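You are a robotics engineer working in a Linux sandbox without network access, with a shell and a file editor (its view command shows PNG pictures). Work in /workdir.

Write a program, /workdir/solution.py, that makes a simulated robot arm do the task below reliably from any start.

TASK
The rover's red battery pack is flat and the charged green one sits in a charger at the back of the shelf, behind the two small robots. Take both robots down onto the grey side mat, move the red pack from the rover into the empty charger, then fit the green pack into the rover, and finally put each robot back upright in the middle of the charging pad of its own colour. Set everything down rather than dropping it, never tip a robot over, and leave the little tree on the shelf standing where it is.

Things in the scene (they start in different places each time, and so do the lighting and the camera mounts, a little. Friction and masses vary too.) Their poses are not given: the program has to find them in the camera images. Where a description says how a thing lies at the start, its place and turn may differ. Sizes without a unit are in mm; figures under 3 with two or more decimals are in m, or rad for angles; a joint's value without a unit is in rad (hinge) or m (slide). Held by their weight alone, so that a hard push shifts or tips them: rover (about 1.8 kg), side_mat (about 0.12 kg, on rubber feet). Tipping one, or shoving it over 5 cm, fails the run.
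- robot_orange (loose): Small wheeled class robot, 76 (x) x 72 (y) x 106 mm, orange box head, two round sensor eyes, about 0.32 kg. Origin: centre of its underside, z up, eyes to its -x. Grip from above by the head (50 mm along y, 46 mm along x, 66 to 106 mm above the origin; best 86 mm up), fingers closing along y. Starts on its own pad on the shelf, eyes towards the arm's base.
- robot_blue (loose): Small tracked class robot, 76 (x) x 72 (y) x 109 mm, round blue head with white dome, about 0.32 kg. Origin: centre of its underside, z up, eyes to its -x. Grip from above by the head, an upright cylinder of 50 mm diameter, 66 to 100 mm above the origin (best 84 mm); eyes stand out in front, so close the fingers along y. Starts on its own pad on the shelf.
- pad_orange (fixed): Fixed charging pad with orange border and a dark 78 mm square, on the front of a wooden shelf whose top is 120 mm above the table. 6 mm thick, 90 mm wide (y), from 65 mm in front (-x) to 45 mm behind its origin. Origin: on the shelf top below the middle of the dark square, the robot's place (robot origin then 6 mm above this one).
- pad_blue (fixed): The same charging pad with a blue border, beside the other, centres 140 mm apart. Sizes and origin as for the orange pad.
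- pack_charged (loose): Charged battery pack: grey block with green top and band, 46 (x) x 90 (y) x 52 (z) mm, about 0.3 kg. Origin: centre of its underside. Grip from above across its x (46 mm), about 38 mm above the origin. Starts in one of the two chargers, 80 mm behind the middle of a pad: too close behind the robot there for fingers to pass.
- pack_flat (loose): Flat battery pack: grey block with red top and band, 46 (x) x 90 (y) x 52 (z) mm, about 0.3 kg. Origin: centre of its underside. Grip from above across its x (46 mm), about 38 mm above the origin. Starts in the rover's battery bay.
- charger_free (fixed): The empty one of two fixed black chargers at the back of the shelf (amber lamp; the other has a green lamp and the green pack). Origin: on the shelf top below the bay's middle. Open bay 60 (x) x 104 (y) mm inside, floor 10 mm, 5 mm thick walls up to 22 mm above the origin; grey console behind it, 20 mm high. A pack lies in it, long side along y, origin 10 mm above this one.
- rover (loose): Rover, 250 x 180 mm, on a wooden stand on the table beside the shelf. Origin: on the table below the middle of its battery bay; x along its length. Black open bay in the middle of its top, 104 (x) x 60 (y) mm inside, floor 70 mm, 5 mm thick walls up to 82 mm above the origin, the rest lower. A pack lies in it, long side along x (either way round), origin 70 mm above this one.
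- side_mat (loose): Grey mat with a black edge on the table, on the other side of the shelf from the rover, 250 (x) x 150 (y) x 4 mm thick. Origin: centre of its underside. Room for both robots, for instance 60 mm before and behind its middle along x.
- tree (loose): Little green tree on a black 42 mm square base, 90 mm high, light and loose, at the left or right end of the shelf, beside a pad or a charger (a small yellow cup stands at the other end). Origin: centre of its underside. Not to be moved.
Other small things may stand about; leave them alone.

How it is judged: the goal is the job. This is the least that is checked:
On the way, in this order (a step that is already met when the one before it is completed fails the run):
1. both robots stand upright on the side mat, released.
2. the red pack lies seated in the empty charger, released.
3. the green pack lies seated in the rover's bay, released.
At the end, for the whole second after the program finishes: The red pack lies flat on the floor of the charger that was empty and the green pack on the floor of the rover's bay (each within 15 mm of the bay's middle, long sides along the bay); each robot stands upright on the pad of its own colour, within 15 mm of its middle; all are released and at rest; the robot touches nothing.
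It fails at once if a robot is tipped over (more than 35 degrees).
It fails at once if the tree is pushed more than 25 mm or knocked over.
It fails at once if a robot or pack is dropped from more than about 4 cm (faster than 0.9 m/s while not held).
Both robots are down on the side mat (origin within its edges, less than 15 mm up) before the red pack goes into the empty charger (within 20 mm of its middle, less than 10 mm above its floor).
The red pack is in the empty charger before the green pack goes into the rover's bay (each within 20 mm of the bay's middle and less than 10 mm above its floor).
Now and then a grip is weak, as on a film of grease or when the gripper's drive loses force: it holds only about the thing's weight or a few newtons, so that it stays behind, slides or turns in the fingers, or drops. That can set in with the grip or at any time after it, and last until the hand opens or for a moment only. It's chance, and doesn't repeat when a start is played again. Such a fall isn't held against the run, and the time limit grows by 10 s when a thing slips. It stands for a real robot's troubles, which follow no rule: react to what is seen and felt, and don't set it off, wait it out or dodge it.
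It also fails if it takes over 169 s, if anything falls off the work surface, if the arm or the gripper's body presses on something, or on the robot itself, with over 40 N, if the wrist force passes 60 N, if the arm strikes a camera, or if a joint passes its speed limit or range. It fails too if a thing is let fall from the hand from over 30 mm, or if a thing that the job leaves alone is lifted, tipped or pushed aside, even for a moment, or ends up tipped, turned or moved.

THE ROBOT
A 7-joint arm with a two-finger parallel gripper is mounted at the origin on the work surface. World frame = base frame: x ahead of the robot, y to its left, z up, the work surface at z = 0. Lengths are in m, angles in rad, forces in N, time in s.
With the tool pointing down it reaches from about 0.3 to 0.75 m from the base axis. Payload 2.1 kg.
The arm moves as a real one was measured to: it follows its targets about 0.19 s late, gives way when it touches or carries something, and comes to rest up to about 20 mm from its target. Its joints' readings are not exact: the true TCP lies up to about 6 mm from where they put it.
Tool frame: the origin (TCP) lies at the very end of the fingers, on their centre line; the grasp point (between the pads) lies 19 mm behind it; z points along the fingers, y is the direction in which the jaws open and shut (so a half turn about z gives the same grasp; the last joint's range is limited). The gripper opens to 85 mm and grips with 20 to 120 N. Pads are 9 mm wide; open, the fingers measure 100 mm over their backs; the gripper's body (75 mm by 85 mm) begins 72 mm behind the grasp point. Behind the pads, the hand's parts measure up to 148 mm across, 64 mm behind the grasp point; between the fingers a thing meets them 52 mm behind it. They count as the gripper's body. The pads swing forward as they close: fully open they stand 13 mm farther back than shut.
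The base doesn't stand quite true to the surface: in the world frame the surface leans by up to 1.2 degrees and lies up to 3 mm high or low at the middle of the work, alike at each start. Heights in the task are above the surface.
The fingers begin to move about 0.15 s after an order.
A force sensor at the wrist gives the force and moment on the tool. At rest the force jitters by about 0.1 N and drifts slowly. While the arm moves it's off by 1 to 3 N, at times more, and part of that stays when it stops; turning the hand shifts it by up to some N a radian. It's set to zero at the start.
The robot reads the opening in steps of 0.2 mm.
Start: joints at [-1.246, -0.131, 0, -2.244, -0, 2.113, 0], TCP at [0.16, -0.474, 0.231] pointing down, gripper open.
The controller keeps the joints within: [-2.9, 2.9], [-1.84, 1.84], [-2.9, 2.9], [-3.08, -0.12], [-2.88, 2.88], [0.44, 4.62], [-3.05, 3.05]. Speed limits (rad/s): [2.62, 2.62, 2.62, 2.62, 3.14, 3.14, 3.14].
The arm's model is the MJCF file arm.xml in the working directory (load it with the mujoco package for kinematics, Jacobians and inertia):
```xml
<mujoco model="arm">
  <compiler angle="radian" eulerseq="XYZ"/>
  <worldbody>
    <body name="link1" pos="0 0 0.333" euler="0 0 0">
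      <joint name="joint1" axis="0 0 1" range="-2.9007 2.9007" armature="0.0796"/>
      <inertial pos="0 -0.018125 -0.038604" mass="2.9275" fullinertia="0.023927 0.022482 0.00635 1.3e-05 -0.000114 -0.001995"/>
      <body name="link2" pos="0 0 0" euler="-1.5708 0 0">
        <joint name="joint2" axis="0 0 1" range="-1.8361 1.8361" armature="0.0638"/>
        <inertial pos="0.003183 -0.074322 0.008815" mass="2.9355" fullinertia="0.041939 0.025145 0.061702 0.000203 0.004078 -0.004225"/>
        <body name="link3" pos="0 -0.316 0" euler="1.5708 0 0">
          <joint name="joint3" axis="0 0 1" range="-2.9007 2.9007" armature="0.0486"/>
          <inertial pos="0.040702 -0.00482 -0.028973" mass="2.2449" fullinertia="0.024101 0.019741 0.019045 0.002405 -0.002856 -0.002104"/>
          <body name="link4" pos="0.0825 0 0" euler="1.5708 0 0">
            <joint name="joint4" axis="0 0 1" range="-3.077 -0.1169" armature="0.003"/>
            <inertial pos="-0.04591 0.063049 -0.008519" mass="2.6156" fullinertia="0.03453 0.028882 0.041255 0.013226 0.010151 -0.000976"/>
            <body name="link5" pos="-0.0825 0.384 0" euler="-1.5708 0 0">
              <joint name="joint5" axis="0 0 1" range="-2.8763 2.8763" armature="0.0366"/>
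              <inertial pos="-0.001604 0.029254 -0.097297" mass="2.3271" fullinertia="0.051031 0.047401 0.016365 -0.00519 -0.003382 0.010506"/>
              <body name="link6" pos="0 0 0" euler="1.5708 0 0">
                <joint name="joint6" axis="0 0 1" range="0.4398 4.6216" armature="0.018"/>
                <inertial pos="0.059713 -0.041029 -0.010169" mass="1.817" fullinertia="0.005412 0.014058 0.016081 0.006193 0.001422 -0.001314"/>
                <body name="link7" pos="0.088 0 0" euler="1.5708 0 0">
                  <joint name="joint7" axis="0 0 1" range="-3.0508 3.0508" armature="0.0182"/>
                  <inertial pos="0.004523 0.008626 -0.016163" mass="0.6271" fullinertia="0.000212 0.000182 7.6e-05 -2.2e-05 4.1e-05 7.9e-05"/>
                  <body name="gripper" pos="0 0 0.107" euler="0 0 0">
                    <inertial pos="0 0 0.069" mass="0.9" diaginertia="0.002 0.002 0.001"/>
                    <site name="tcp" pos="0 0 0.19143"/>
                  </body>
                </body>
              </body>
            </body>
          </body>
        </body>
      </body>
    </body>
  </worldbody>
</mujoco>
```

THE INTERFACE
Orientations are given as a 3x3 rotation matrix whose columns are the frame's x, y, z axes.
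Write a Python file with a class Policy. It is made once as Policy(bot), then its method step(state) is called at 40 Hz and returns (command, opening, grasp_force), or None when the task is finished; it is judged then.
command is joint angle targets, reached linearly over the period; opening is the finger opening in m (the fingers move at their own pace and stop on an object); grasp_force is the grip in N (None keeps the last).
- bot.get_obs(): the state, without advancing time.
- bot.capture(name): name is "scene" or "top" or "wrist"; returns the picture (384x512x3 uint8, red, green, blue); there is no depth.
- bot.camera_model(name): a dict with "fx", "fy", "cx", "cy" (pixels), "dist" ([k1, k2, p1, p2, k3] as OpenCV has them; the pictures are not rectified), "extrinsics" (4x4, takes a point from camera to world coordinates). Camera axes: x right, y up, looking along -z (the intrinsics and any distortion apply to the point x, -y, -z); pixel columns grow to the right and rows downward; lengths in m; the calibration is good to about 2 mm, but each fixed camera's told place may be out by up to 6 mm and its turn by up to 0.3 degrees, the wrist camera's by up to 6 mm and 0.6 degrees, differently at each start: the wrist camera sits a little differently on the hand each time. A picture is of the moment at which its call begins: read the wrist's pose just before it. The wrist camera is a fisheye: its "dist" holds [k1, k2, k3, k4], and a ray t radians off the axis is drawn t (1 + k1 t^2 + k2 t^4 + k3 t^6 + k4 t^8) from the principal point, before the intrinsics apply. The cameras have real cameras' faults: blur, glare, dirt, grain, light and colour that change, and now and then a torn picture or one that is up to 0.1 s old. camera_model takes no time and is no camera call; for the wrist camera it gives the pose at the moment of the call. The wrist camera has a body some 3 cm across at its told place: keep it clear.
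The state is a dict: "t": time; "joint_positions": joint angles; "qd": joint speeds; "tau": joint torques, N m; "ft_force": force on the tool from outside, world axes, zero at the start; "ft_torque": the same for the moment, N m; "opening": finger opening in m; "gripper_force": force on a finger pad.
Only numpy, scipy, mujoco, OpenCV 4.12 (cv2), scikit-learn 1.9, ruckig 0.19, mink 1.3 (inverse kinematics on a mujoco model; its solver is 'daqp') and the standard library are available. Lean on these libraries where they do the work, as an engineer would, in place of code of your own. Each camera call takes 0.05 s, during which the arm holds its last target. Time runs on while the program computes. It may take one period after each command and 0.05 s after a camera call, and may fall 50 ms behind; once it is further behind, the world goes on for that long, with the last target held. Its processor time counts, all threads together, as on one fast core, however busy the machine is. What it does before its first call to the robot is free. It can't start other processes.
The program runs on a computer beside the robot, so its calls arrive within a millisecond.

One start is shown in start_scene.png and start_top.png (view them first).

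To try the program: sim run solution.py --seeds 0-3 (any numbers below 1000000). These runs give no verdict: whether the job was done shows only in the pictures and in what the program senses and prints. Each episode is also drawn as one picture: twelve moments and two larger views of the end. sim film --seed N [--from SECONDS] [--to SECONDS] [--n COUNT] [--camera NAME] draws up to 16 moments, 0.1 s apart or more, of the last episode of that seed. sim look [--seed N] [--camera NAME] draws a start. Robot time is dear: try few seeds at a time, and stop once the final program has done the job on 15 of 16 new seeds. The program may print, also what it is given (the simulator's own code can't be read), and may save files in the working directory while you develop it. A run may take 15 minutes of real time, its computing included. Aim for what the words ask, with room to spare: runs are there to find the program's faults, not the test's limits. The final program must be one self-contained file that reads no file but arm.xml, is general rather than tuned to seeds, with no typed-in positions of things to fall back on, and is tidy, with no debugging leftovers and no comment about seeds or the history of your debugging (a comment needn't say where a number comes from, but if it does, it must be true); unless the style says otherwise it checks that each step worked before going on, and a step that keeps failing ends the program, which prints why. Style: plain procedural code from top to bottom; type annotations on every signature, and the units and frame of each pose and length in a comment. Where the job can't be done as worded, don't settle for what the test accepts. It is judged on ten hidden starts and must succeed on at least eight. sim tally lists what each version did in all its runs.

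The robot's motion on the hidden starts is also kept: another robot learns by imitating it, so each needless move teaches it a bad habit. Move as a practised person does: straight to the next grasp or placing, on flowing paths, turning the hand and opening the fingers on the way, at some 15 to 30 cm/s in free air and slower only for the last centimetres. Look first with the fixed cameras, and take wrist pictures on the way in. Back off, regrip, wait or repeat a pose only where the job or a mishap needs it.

```bash
cd /workdir; ls -la; cat arm.xml | head -5; sim --help; nproc; python -c "import sys; print(sys.version)"
```

View /workdir/start_scene.png

View /workdir/start_top.png

```text
total 556
drwxr-xr-x  3 agent agent   4096 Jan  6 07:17 .
drwxr-xr-x 23 root  root    4096 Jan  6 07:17 ..
-rw-r--r--  1 agent agent   2522 Jan  1  1970 arm.xml
drwxr-xr-x  2 agent agent   4096 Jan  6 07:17 pics
-rw-r--r--  1 agent agent 268759 Jan  1  1970 start_scene.png
-rw-r--r--  1 agent agent 280706 Jan  1  1970 start_top.png
<mujoco model="arm">
  <compiler angle="radian" eulerseq="XYZ"/>
  <worldbody>
    <body name="link1" pos="0 0 0.333" euler="0 0 0">
      <joint name="joint1" axis="0 0 1" range="-2.9007 2.9007" armature="0.0796"/>
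usage: sim [-h] {run,look,film,tally} ...

positional arguments:
  {run,look,film,tally}

options:
  -h, --help            show this help message and exit
4
3.13.15 (main, Aug  5 2026, 12:25:43) [GCC 15.3.0]
```

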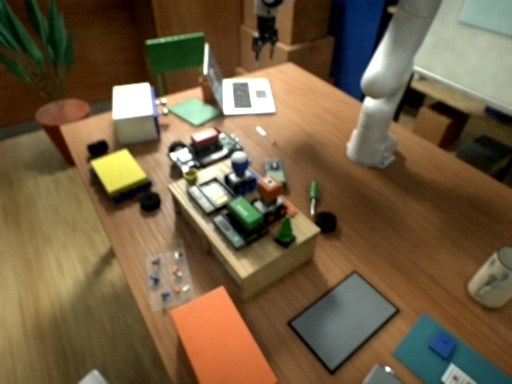

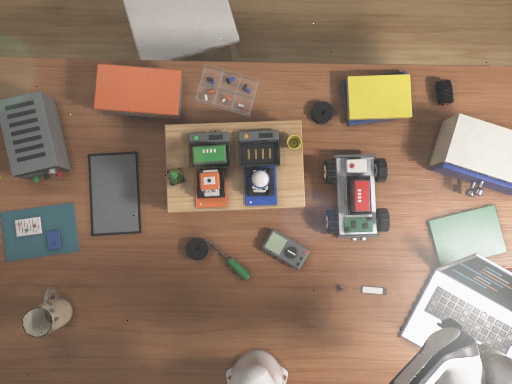

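```bash
cd /workdir; for c in run look film tally; do sim $c --help; done; ls pics; sim tally
```

```text
usage: sim run [-h] [--seeds SEEDS] [--film] program

positional arguments:
  program

options:
  -h, --help     show this help message and exit
  --seeds SEEDS
  --film
usage: sim look [-h] [--seed SEED] [--camera CAMERA]

options:
  -h, --help       show this help message and exit
  --seed SEED
  --camera CAMERA
usage: sim film [-h] [--seed SEED] [--from START] [--to STOP] [--n N]
                [--camera CAMERA]

options:
  -h, --help       show this help message and exit
  --seed SEED
  --from START
  --to STOP
  --n N
  --camera CAMERA
usage: sim tally [-h] [program]

positional arguments:
  program

options:
  -h, --help  show this help message and exit
no runs yet
```

```bash
cd /workdir; mkdir -p dev data; cat > dev/cap.py <<'E'
import numpy as np, pickle, time, os
class Policy:
    def __init__(s,bot):
        d={}
        for n in ['top','scene','wrist']:
            d[n+'_m']=bot.camera_model(n)
            d[n]=[bot.capture(n) for i in range(3)]
        d['obs']=bot.get_obs()
        print({k:v for k,v in d.items() if k.endswith('_m') or k=='obs'})
        print(os.getcwd(), __file__)
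        pickle.dump(d,open('data/cap_%d.pkl'%time.time_ns(),'wb'))
    def step(s,st): return None
E
time sim run dev/cap.py --seeds 0-1; ls data pics; sim look --seed 2 --camera top; sim look --seed 2 --camera wrist
```

```text
seed 0: ran (1.75 s)
  peaks (forces smoothed over 0.04 s; joint_speed as a share of its limit): {'wrist_N': 0.06, 'joint_speed': 0.0}
  printed:
    {'top_m': {'fx': 485.03999999999996, 'fy': 485.03999999999996, 'cx': 253.1, 'cy': 195.9, 'dist': array([0.0227, 0.    , 0.    , 0.    , 0.    ]), 'extrinsics': array([[-0.00727446,  0.99829365, -0.05793844,  0.46209541],
           [-0.99994023, -0.00678905,  0.00857031,  0.03712498],
           [ 0.00816234,  0.05799732,  0.99828337,  1.49461562],
           [ 0.        ,  0.        ,  0.        ,  1.        ]])}, 'scene_m': {'fx': 340.928, 'fy': 340.928, 'cx': 255.5, 'cy': 191.5, 'dist': array([-0.05,  0.06,  0.  ,  0.  ,  0.  ]), 'extrinsics': array([[-0.82106324, -0.39204933,  0.41491262,  0.95844664],
           [ 0.57056155, -0.58621887,  0.5751582 ,  0.63778805],
           [ 0.01773922,  0.70897444,  0.70501103,  0.82323874],
           [ 0.        ,  0.        ,  0.        ,  1.        ]])}, 'wrist_m': {'fx': 335.44000000000005, 'fy': 335.20000000000005, 'cx': 255.5, 'cy': 191.5, 'dist': array([-0.012,  0.   ,  0.   ,  0.   ]), 'extrinsics': array([[ 9.47976472e-01, -3.06348416e-01, -8.65520468e-02,
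             1.13533941e-01],
           [ 3.18339581e-01,  9.12879345e-01,  2.55560585e-01,
            -4.07822775e-01],
           [ 7.20995617e-04, -2.69818364e-01,  9.62910967e-01,
             4.00633929e-01],
           [ 0.00000000e+00,  0.00000000e+00,  0.00000000e+00,
             1.00000000e+00]])}, 'obs': {'t': 0.45, 'joint_positions': array([-1.24598257e+00, -1.26540903e-01, -1.20194545e-06, -2.24359686e+00,
            1.04648065e-07,  2.11271295e+00, -7.89103352e-07]), 'qd': array([ 0.00618119,  0.00160516, -0.00010971,  0.00070059,  0.00102288,
            0.00120006,  0.00148819]), 'tau': array([  0.46851838, -27.07988006,   0.38740117,  23.5146704 ,
             0.69471412,   2.48418568,  -0.03746069]), 'ft_force': array([ 0.07677094, -0.07003885,  0.08557662]), 'ft_torque': array([-0.01454001,  0.0016274 , -0.00845097]), 'gripper_force': 0.0, 'opening': 0.085424}}
    /workdir /workdir/dev/cap.py
seed 1: ran (1.75 s)
  peaks (forces smoothed over 0.04 s; joint_speed as a share of its limit): {'wrist_N': 0.06, 'joint_speed': 0.0}
  printed:
    {'top_m': {'fx': 485.03999999999996, 'fy': 485.03999999999996, 'cx': 253.1, 'cy': 195.9, 'dist': array([0.0227, 0.    , 0.    , 0.    , 0.    ]), 'extrinsics': array([[-0.02013334,  0.99762917, -0.0658079 ,  0.44493739],
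           [-0.9997902 , -0.01984146,  0.00508589,  0.04783796],
           [ 0.00376811,  0.06589649,  0.99781935,  1.51588937],
           [ 0.        ,  0.        ,  0.        ,  1.        ]])}, 'scene_m': {'fx': 340.928, 'fy': 340.928, 'cx': 255.5, 'cy': 191.5, 'dist': array([-0.05,  0.06,  0.  ,  0.  ,  0.  ]), 'extrinsics': array([[-0.80502824, -0.40758754,  0.43104748,  0.96060998],
           [ 0.59305353, -0.57097428,  0.56769347,  0.61612003],
           [ 0.01473224,  0.71264351,  0.70137165,  0.78496633],
           [ 0.        ,  0.        ,  0.        ,  1.        ]])}, 'wrist_m': {'fx': 335.44000000000005, 'fy': 335.20000000000005, 'cx': 255.5, 'cy': 191.5, 'dist': array([-0.012,  0.   ,  0.   ,  0.   ]), 'extrinsics': array([[ 9.47976472e-01, -3.06348416e-01, -8.65520468e-02,
             1.13532594e-01],
           [ 3.18339581e-01,  9.12879345e-01,  2.55560585e-01,
            -4.07822883e-01],
           [ 7.20995617e-04, -2.69818364e-01,  9.62910967e-01,
             4.00642345e-01],
           [ 0.00000000e+00,  0.00000000e+00,  0.00000000e+00,
             1.00000000e+00]])}, 'obs': {'t': 0.45, 'joint_positions': array([-1.24598445e+00, -1.26540631e-01,  3.14005086e-07, -2.24359530e+00,
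           -1.83187477e-06,  2.11271717e+00, -1.81390229e-07]), 'qd': array([ 0.00073329,  0.00277513,  0.00292234,  0.00054891, -0.00024663,
            0.00042635,  0.00086339]), 'tau': array([  0.46003476, -27.06983459,   0.406282  ,  23.48919369,
             0.69759404,   2.4973134 ,  -0.02751428]), 'ft_force': array([-0.0549888 ,  0.06472602,  0.16128408]), 'ft_torque': array([ 0.00112084,  0.00452797, -0.00999955]), 'gripper_force': 0.0, 'opening': 0.085424}}
    /workdir /workdir/dev/cap.py
2 run
data:
cap_1799219886108351526.pkl
cap_1799219886127161429.pkl

pics:
picture: /workdir/pics/look_1.png
picture: /workdir/pics/look_2.png

real	0m4.646s
user	0m0.018s
sys	0m0.005s
```

```bash
cd /workdir; sed -i '/print/d' dev/cap.py; sim run dev/cap.py --seeds 2-15 | grep -c ran; cat > dev/ren.py <<'E'
import glob,os,pickle,cv2,numpy as np
fs=sorted(glob.glob('data/cap_*.pkl'))
for i,f in enumerate(fs): os.rename(f,f'data/s{i}.pkl')
D=[pickle.load(open(f'data/s{i}.pkl','rb')) for i in range(16)]
for k in range(2):
  cv2.imwrite(f'data/tops{k}.png',np.vstack([np.hstack([cv2.resize(D[k*8+r*2+c]['top'][0][70:290,60:460,::-1],None,fx=2,fy=2,interpolation=cv2.INTER_CUBIC) for c in range(2)]) for r in range(4)]))
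cv2.imwrite('data/sc.png',np.vstack([np.hstack([D[r*3+c]['scene'][0][...,::-1] for c in range(3)]) for r in range(3)]))
E
python dev/ren.py; ls data pics
```

View /workdir/data/tops0.png

View /workdir/data/tops1.png

View /workdir/data/sc.png

View /workdir/pics/look_2.png

```text
14
data:
s0.pkl
s1.pkl
s10.pkl
s11.pkl
s12.pkl
s13.pkl
s14.pkl
s15.pkl
s2.pkl
s3.pkl
s4.pkl
s5.pkl
s6.pkl
s7.pkl
s8.pkl
s9.pkl
sc.png
tops0.png
tops1.png

pics:
look_1.png
look_2.png
```

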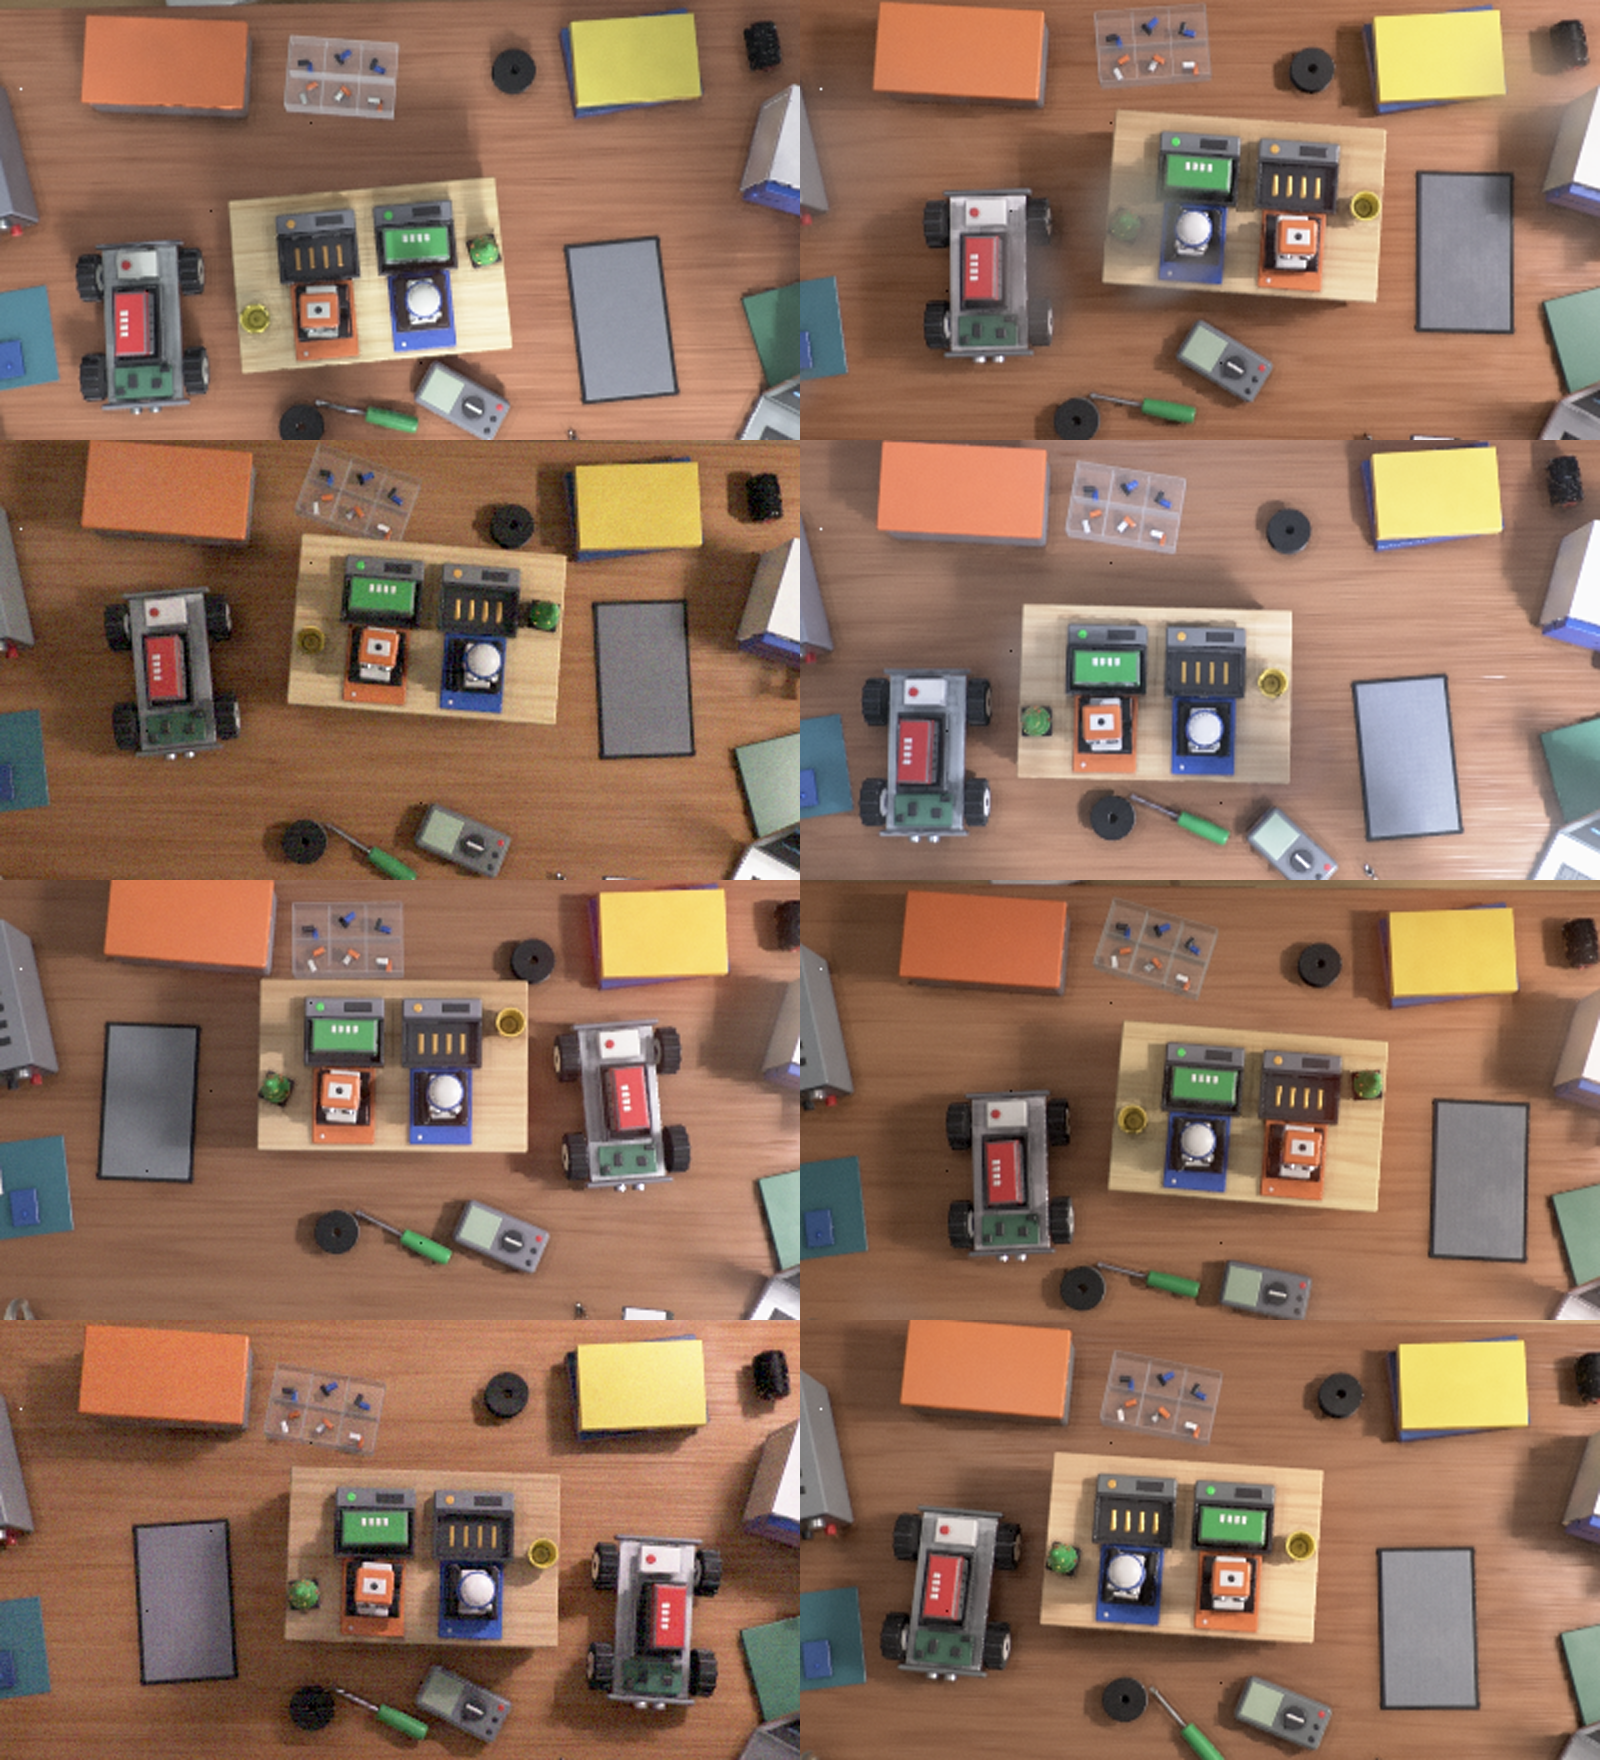

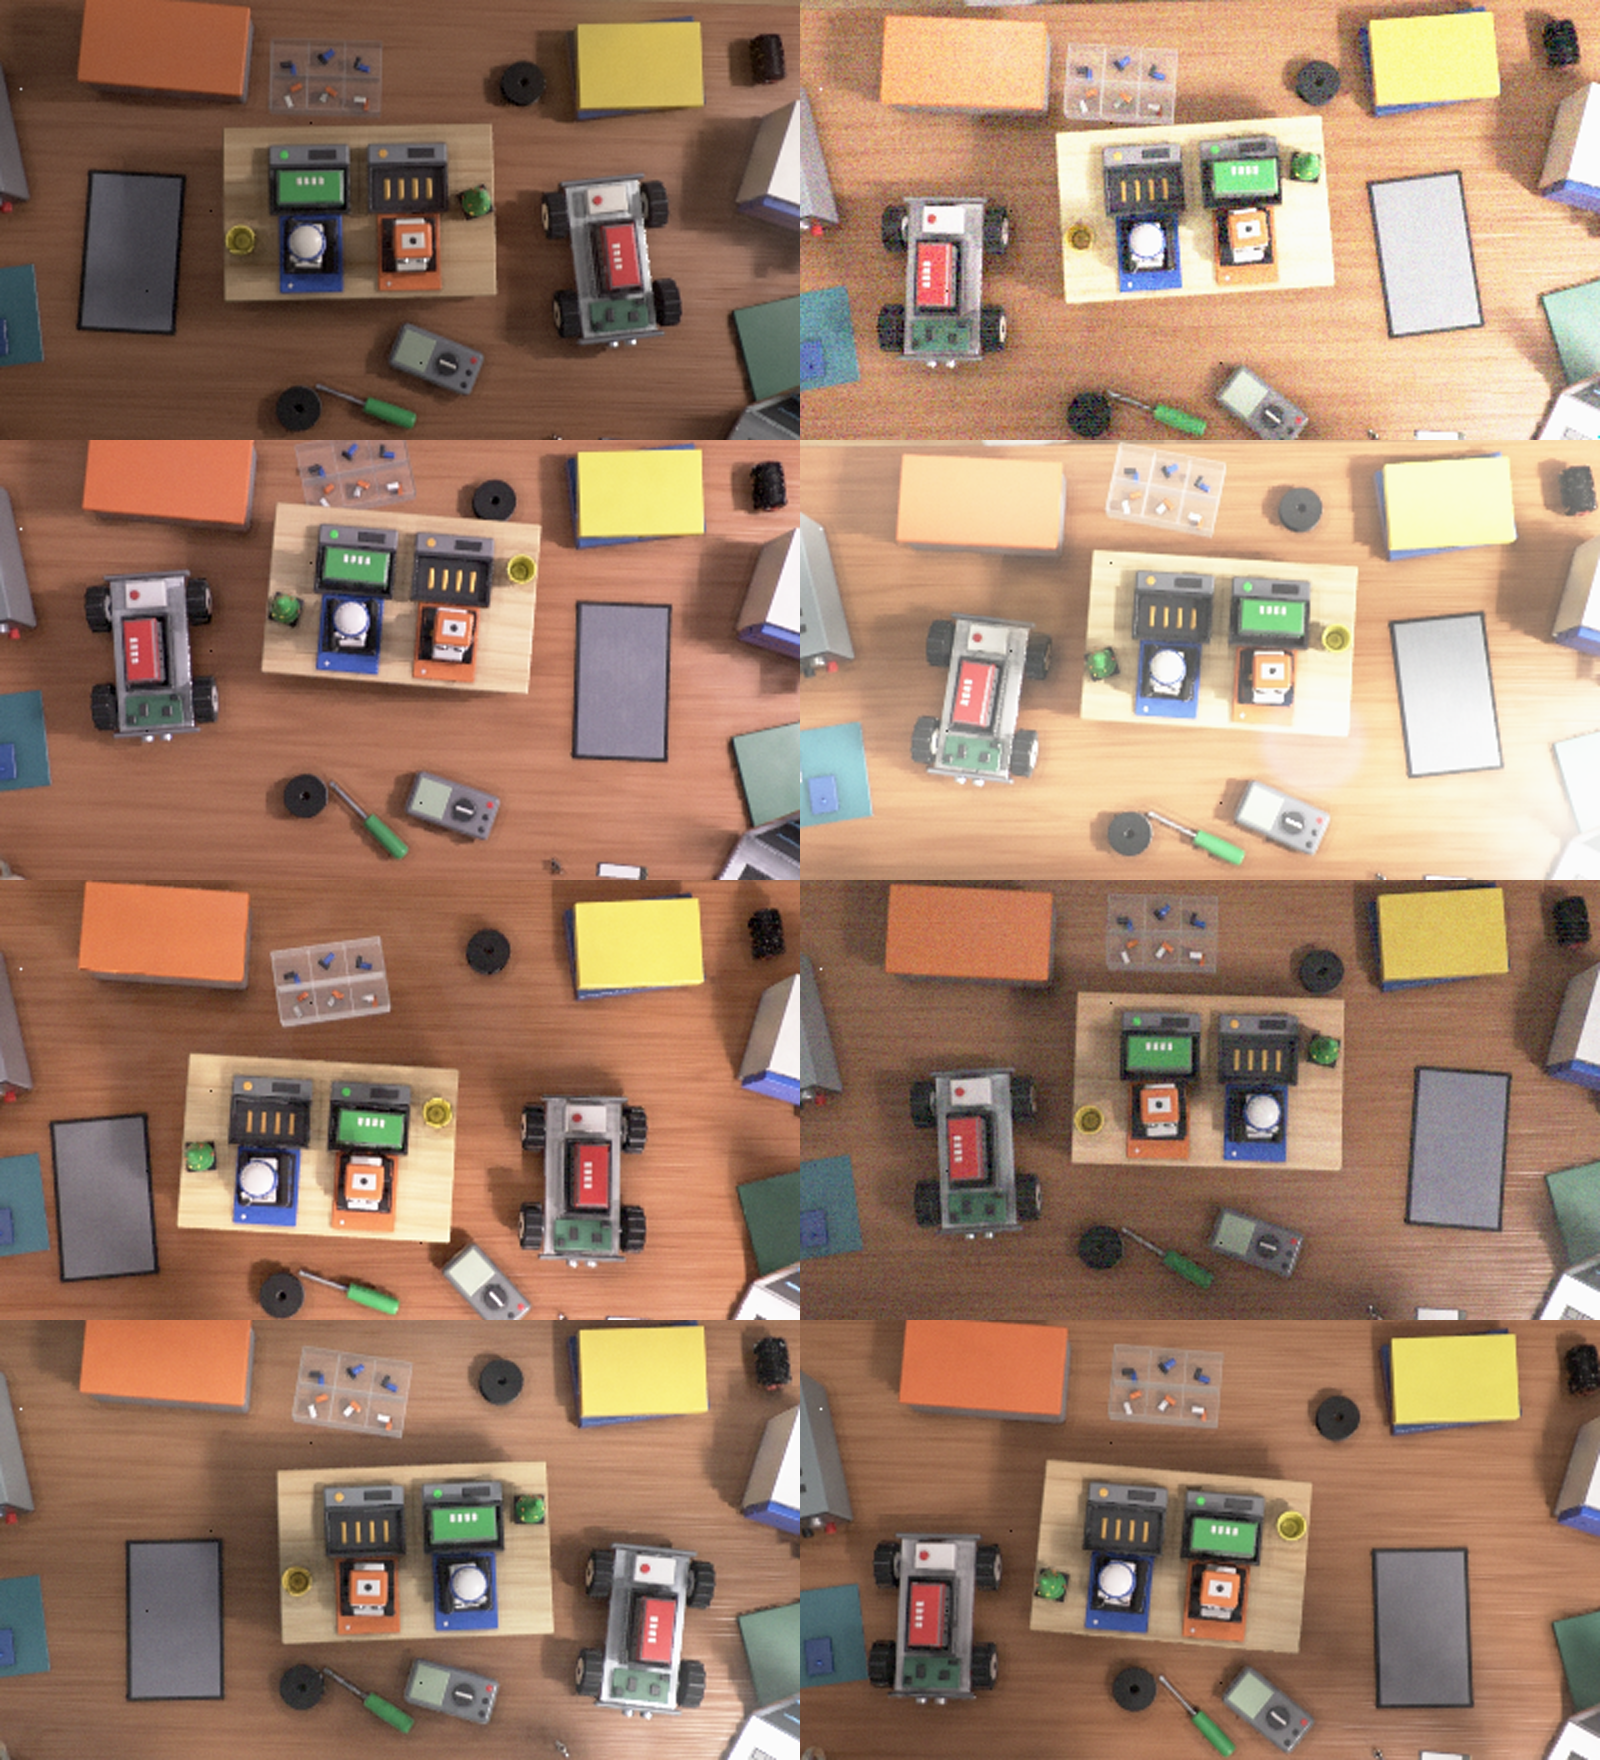

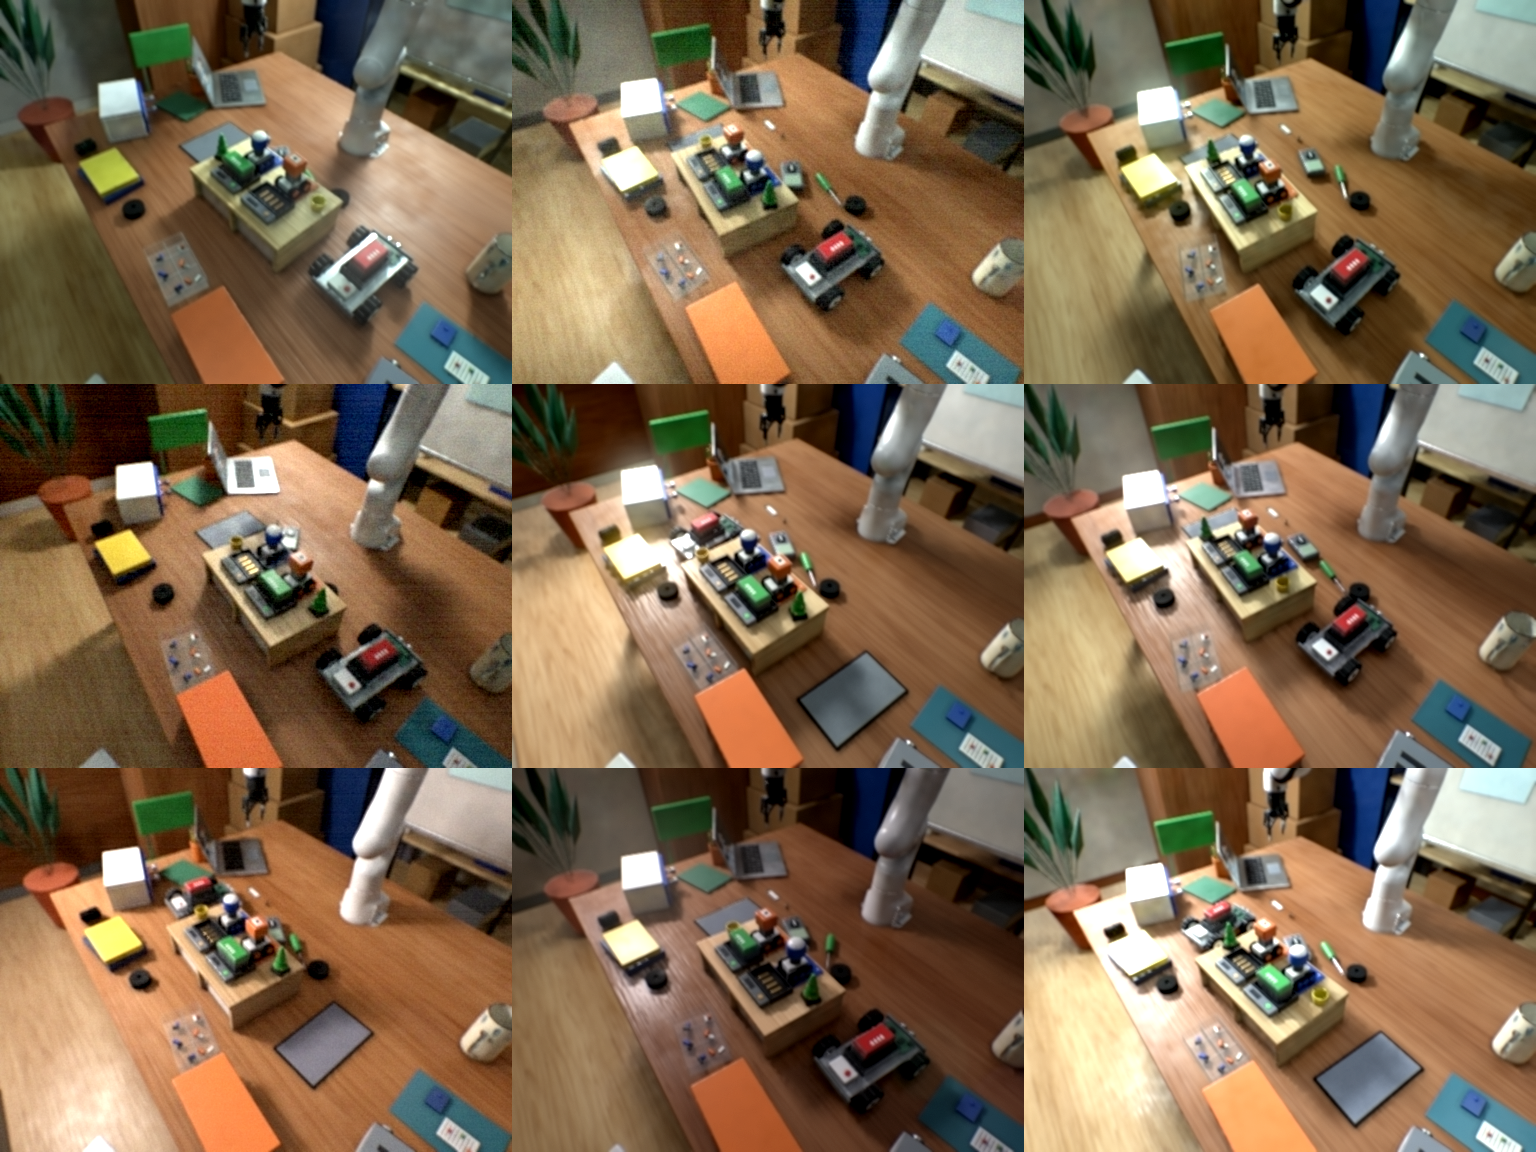

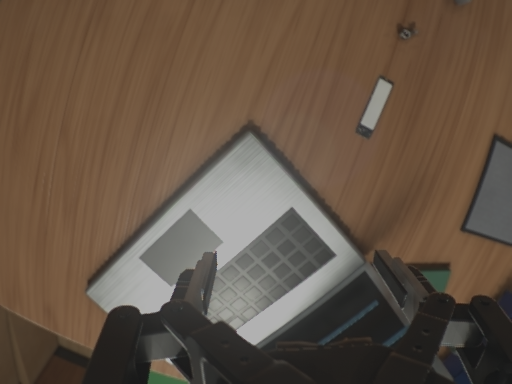

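```bash
cd /workdir; cat > dev/ortho.py <<'E'
import pickle,cv2,numpy as np
def proj(m,P):
    E=m['extrinsics'];c=(P-E[:3,3])@E[:3,:3];x=c[...,0]/-c[...,2];y=c[...,1]/c[...,2]
    r2=x*x+y*y;k=m['dist']
    if len(k)==5: s=1+k[0]*r2+k[1]*r2*r2
    else:
        r=np.sqrt(r2);t=np.arctan(r);s=t*(1+k[0]*t*t)/r
    return np.stack([m['fx']*x*s+m['cx'],m['fy']*y*s+m['cy']],-1)
def ortho(img,m,z,x0,x1,y0,y1,res):
    X,Y=np.meshgrid(np.arange(x1,x0,-res),np.arange(y1,y0,-res),indexing='ij')
    uv=proj(m,np.stack([X,Y,X*0+z],-1)).astype(np.float32)
    return cv2.remap(img,uv,None,cv2.INTER_CUBIC)
if __name__=='__main__':
    d=pickle.load(open('data/s1.pkl','rb'))
    im=np.mean(d['top'],0).astype(np.uint8)
    o=ortho(im,d['top_m'],0.126,0.3,0.8,-0.6,0.6,0.001)
    cv2.imwrite('data/o.png',o[...,::-1])
E
python dev/ortho.py; python -c "
import mink,ruckig;print([x for x in dir(mink) if x[0]!='_']);print(dir(ruckig))"
```

View /workdir/data/o.png

```text
['AxisAlignTask', 'CollisionAvoidanceLimit', 'ComTask', 'Configuration', 'ConfigurationLimit', 'Constraint', 'DampingTask', 'DofFreezingTask', 'EqualityConstraintTask', 'FRAME_TO_ENUM', 'FRAME_TO_JAC_FUNC', 'FRAME_TO_POS_ATTR', 'FRAME_TO_XMAT_ATTR', 'FrameTask', 'FreeJointVelocityLimit', 'IntegrationTimestepNotSet', 'InvalidConstraint', 'InvalidDamping', 'InvalidFrame', 'InvalidGain', 'InvalidKeyframe', 'InvalidMocapBody', 'InvalidTarget', 'KineticEnergyRegularizationTask', 'Limit', 'LimitDefinitionError', 'LookAtTask', 'MatrixLieGroup', 'MinkError', 'NoSolutionFound', 'NotWithinConfigurationLimits', 'Objective', 'PostureTask', 'RelativeFrameTask', 'SE3', 'SO3', 'SUPPORTED_FRAMES', 'TargetNotSet', 'Task', 'TaskDefinitionError', 'UnsupportedFrame', 'VelocityLimit', 'build_ik', 'configuration', 'constants', 'custom_configuration_vector', 'exceptions', 'get_body_geom_ids', 'get_body_joint_ids', 'get_freejoint_dims', 'get_subtree_body_ids', 'get_subtree_geom_ids', 'get_subtree_joint_ids', 'lie', 'limits', 'move_mocap_to_frame',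 'solve_ik', 'tasks', 'utils']
['Bound', 'BrakeProfile', 'Continuous', 'ControlInterface', 'Discrete', 'DurationDiscretization', 'Error', 'ErrorExecutionTimeCalculation', 'ErrorInvalidInput', 'ErrorPositionalLimits', 'ErrorSynchronizationCalculation', 'Finished', 'InputParameter', 'No', 'OutputParameter', 'Phase', 'Position', 'Profile', 'Result', 'Ruckig', 'RuckigError', 'Synchronization', 'Time', 'TimeIfNecessary', 'Trajectory', 'Velocity', 'Working', '__doc__', '__file__', '__loader__', '__name__', '__package__', '__spec__', '__version__']
```

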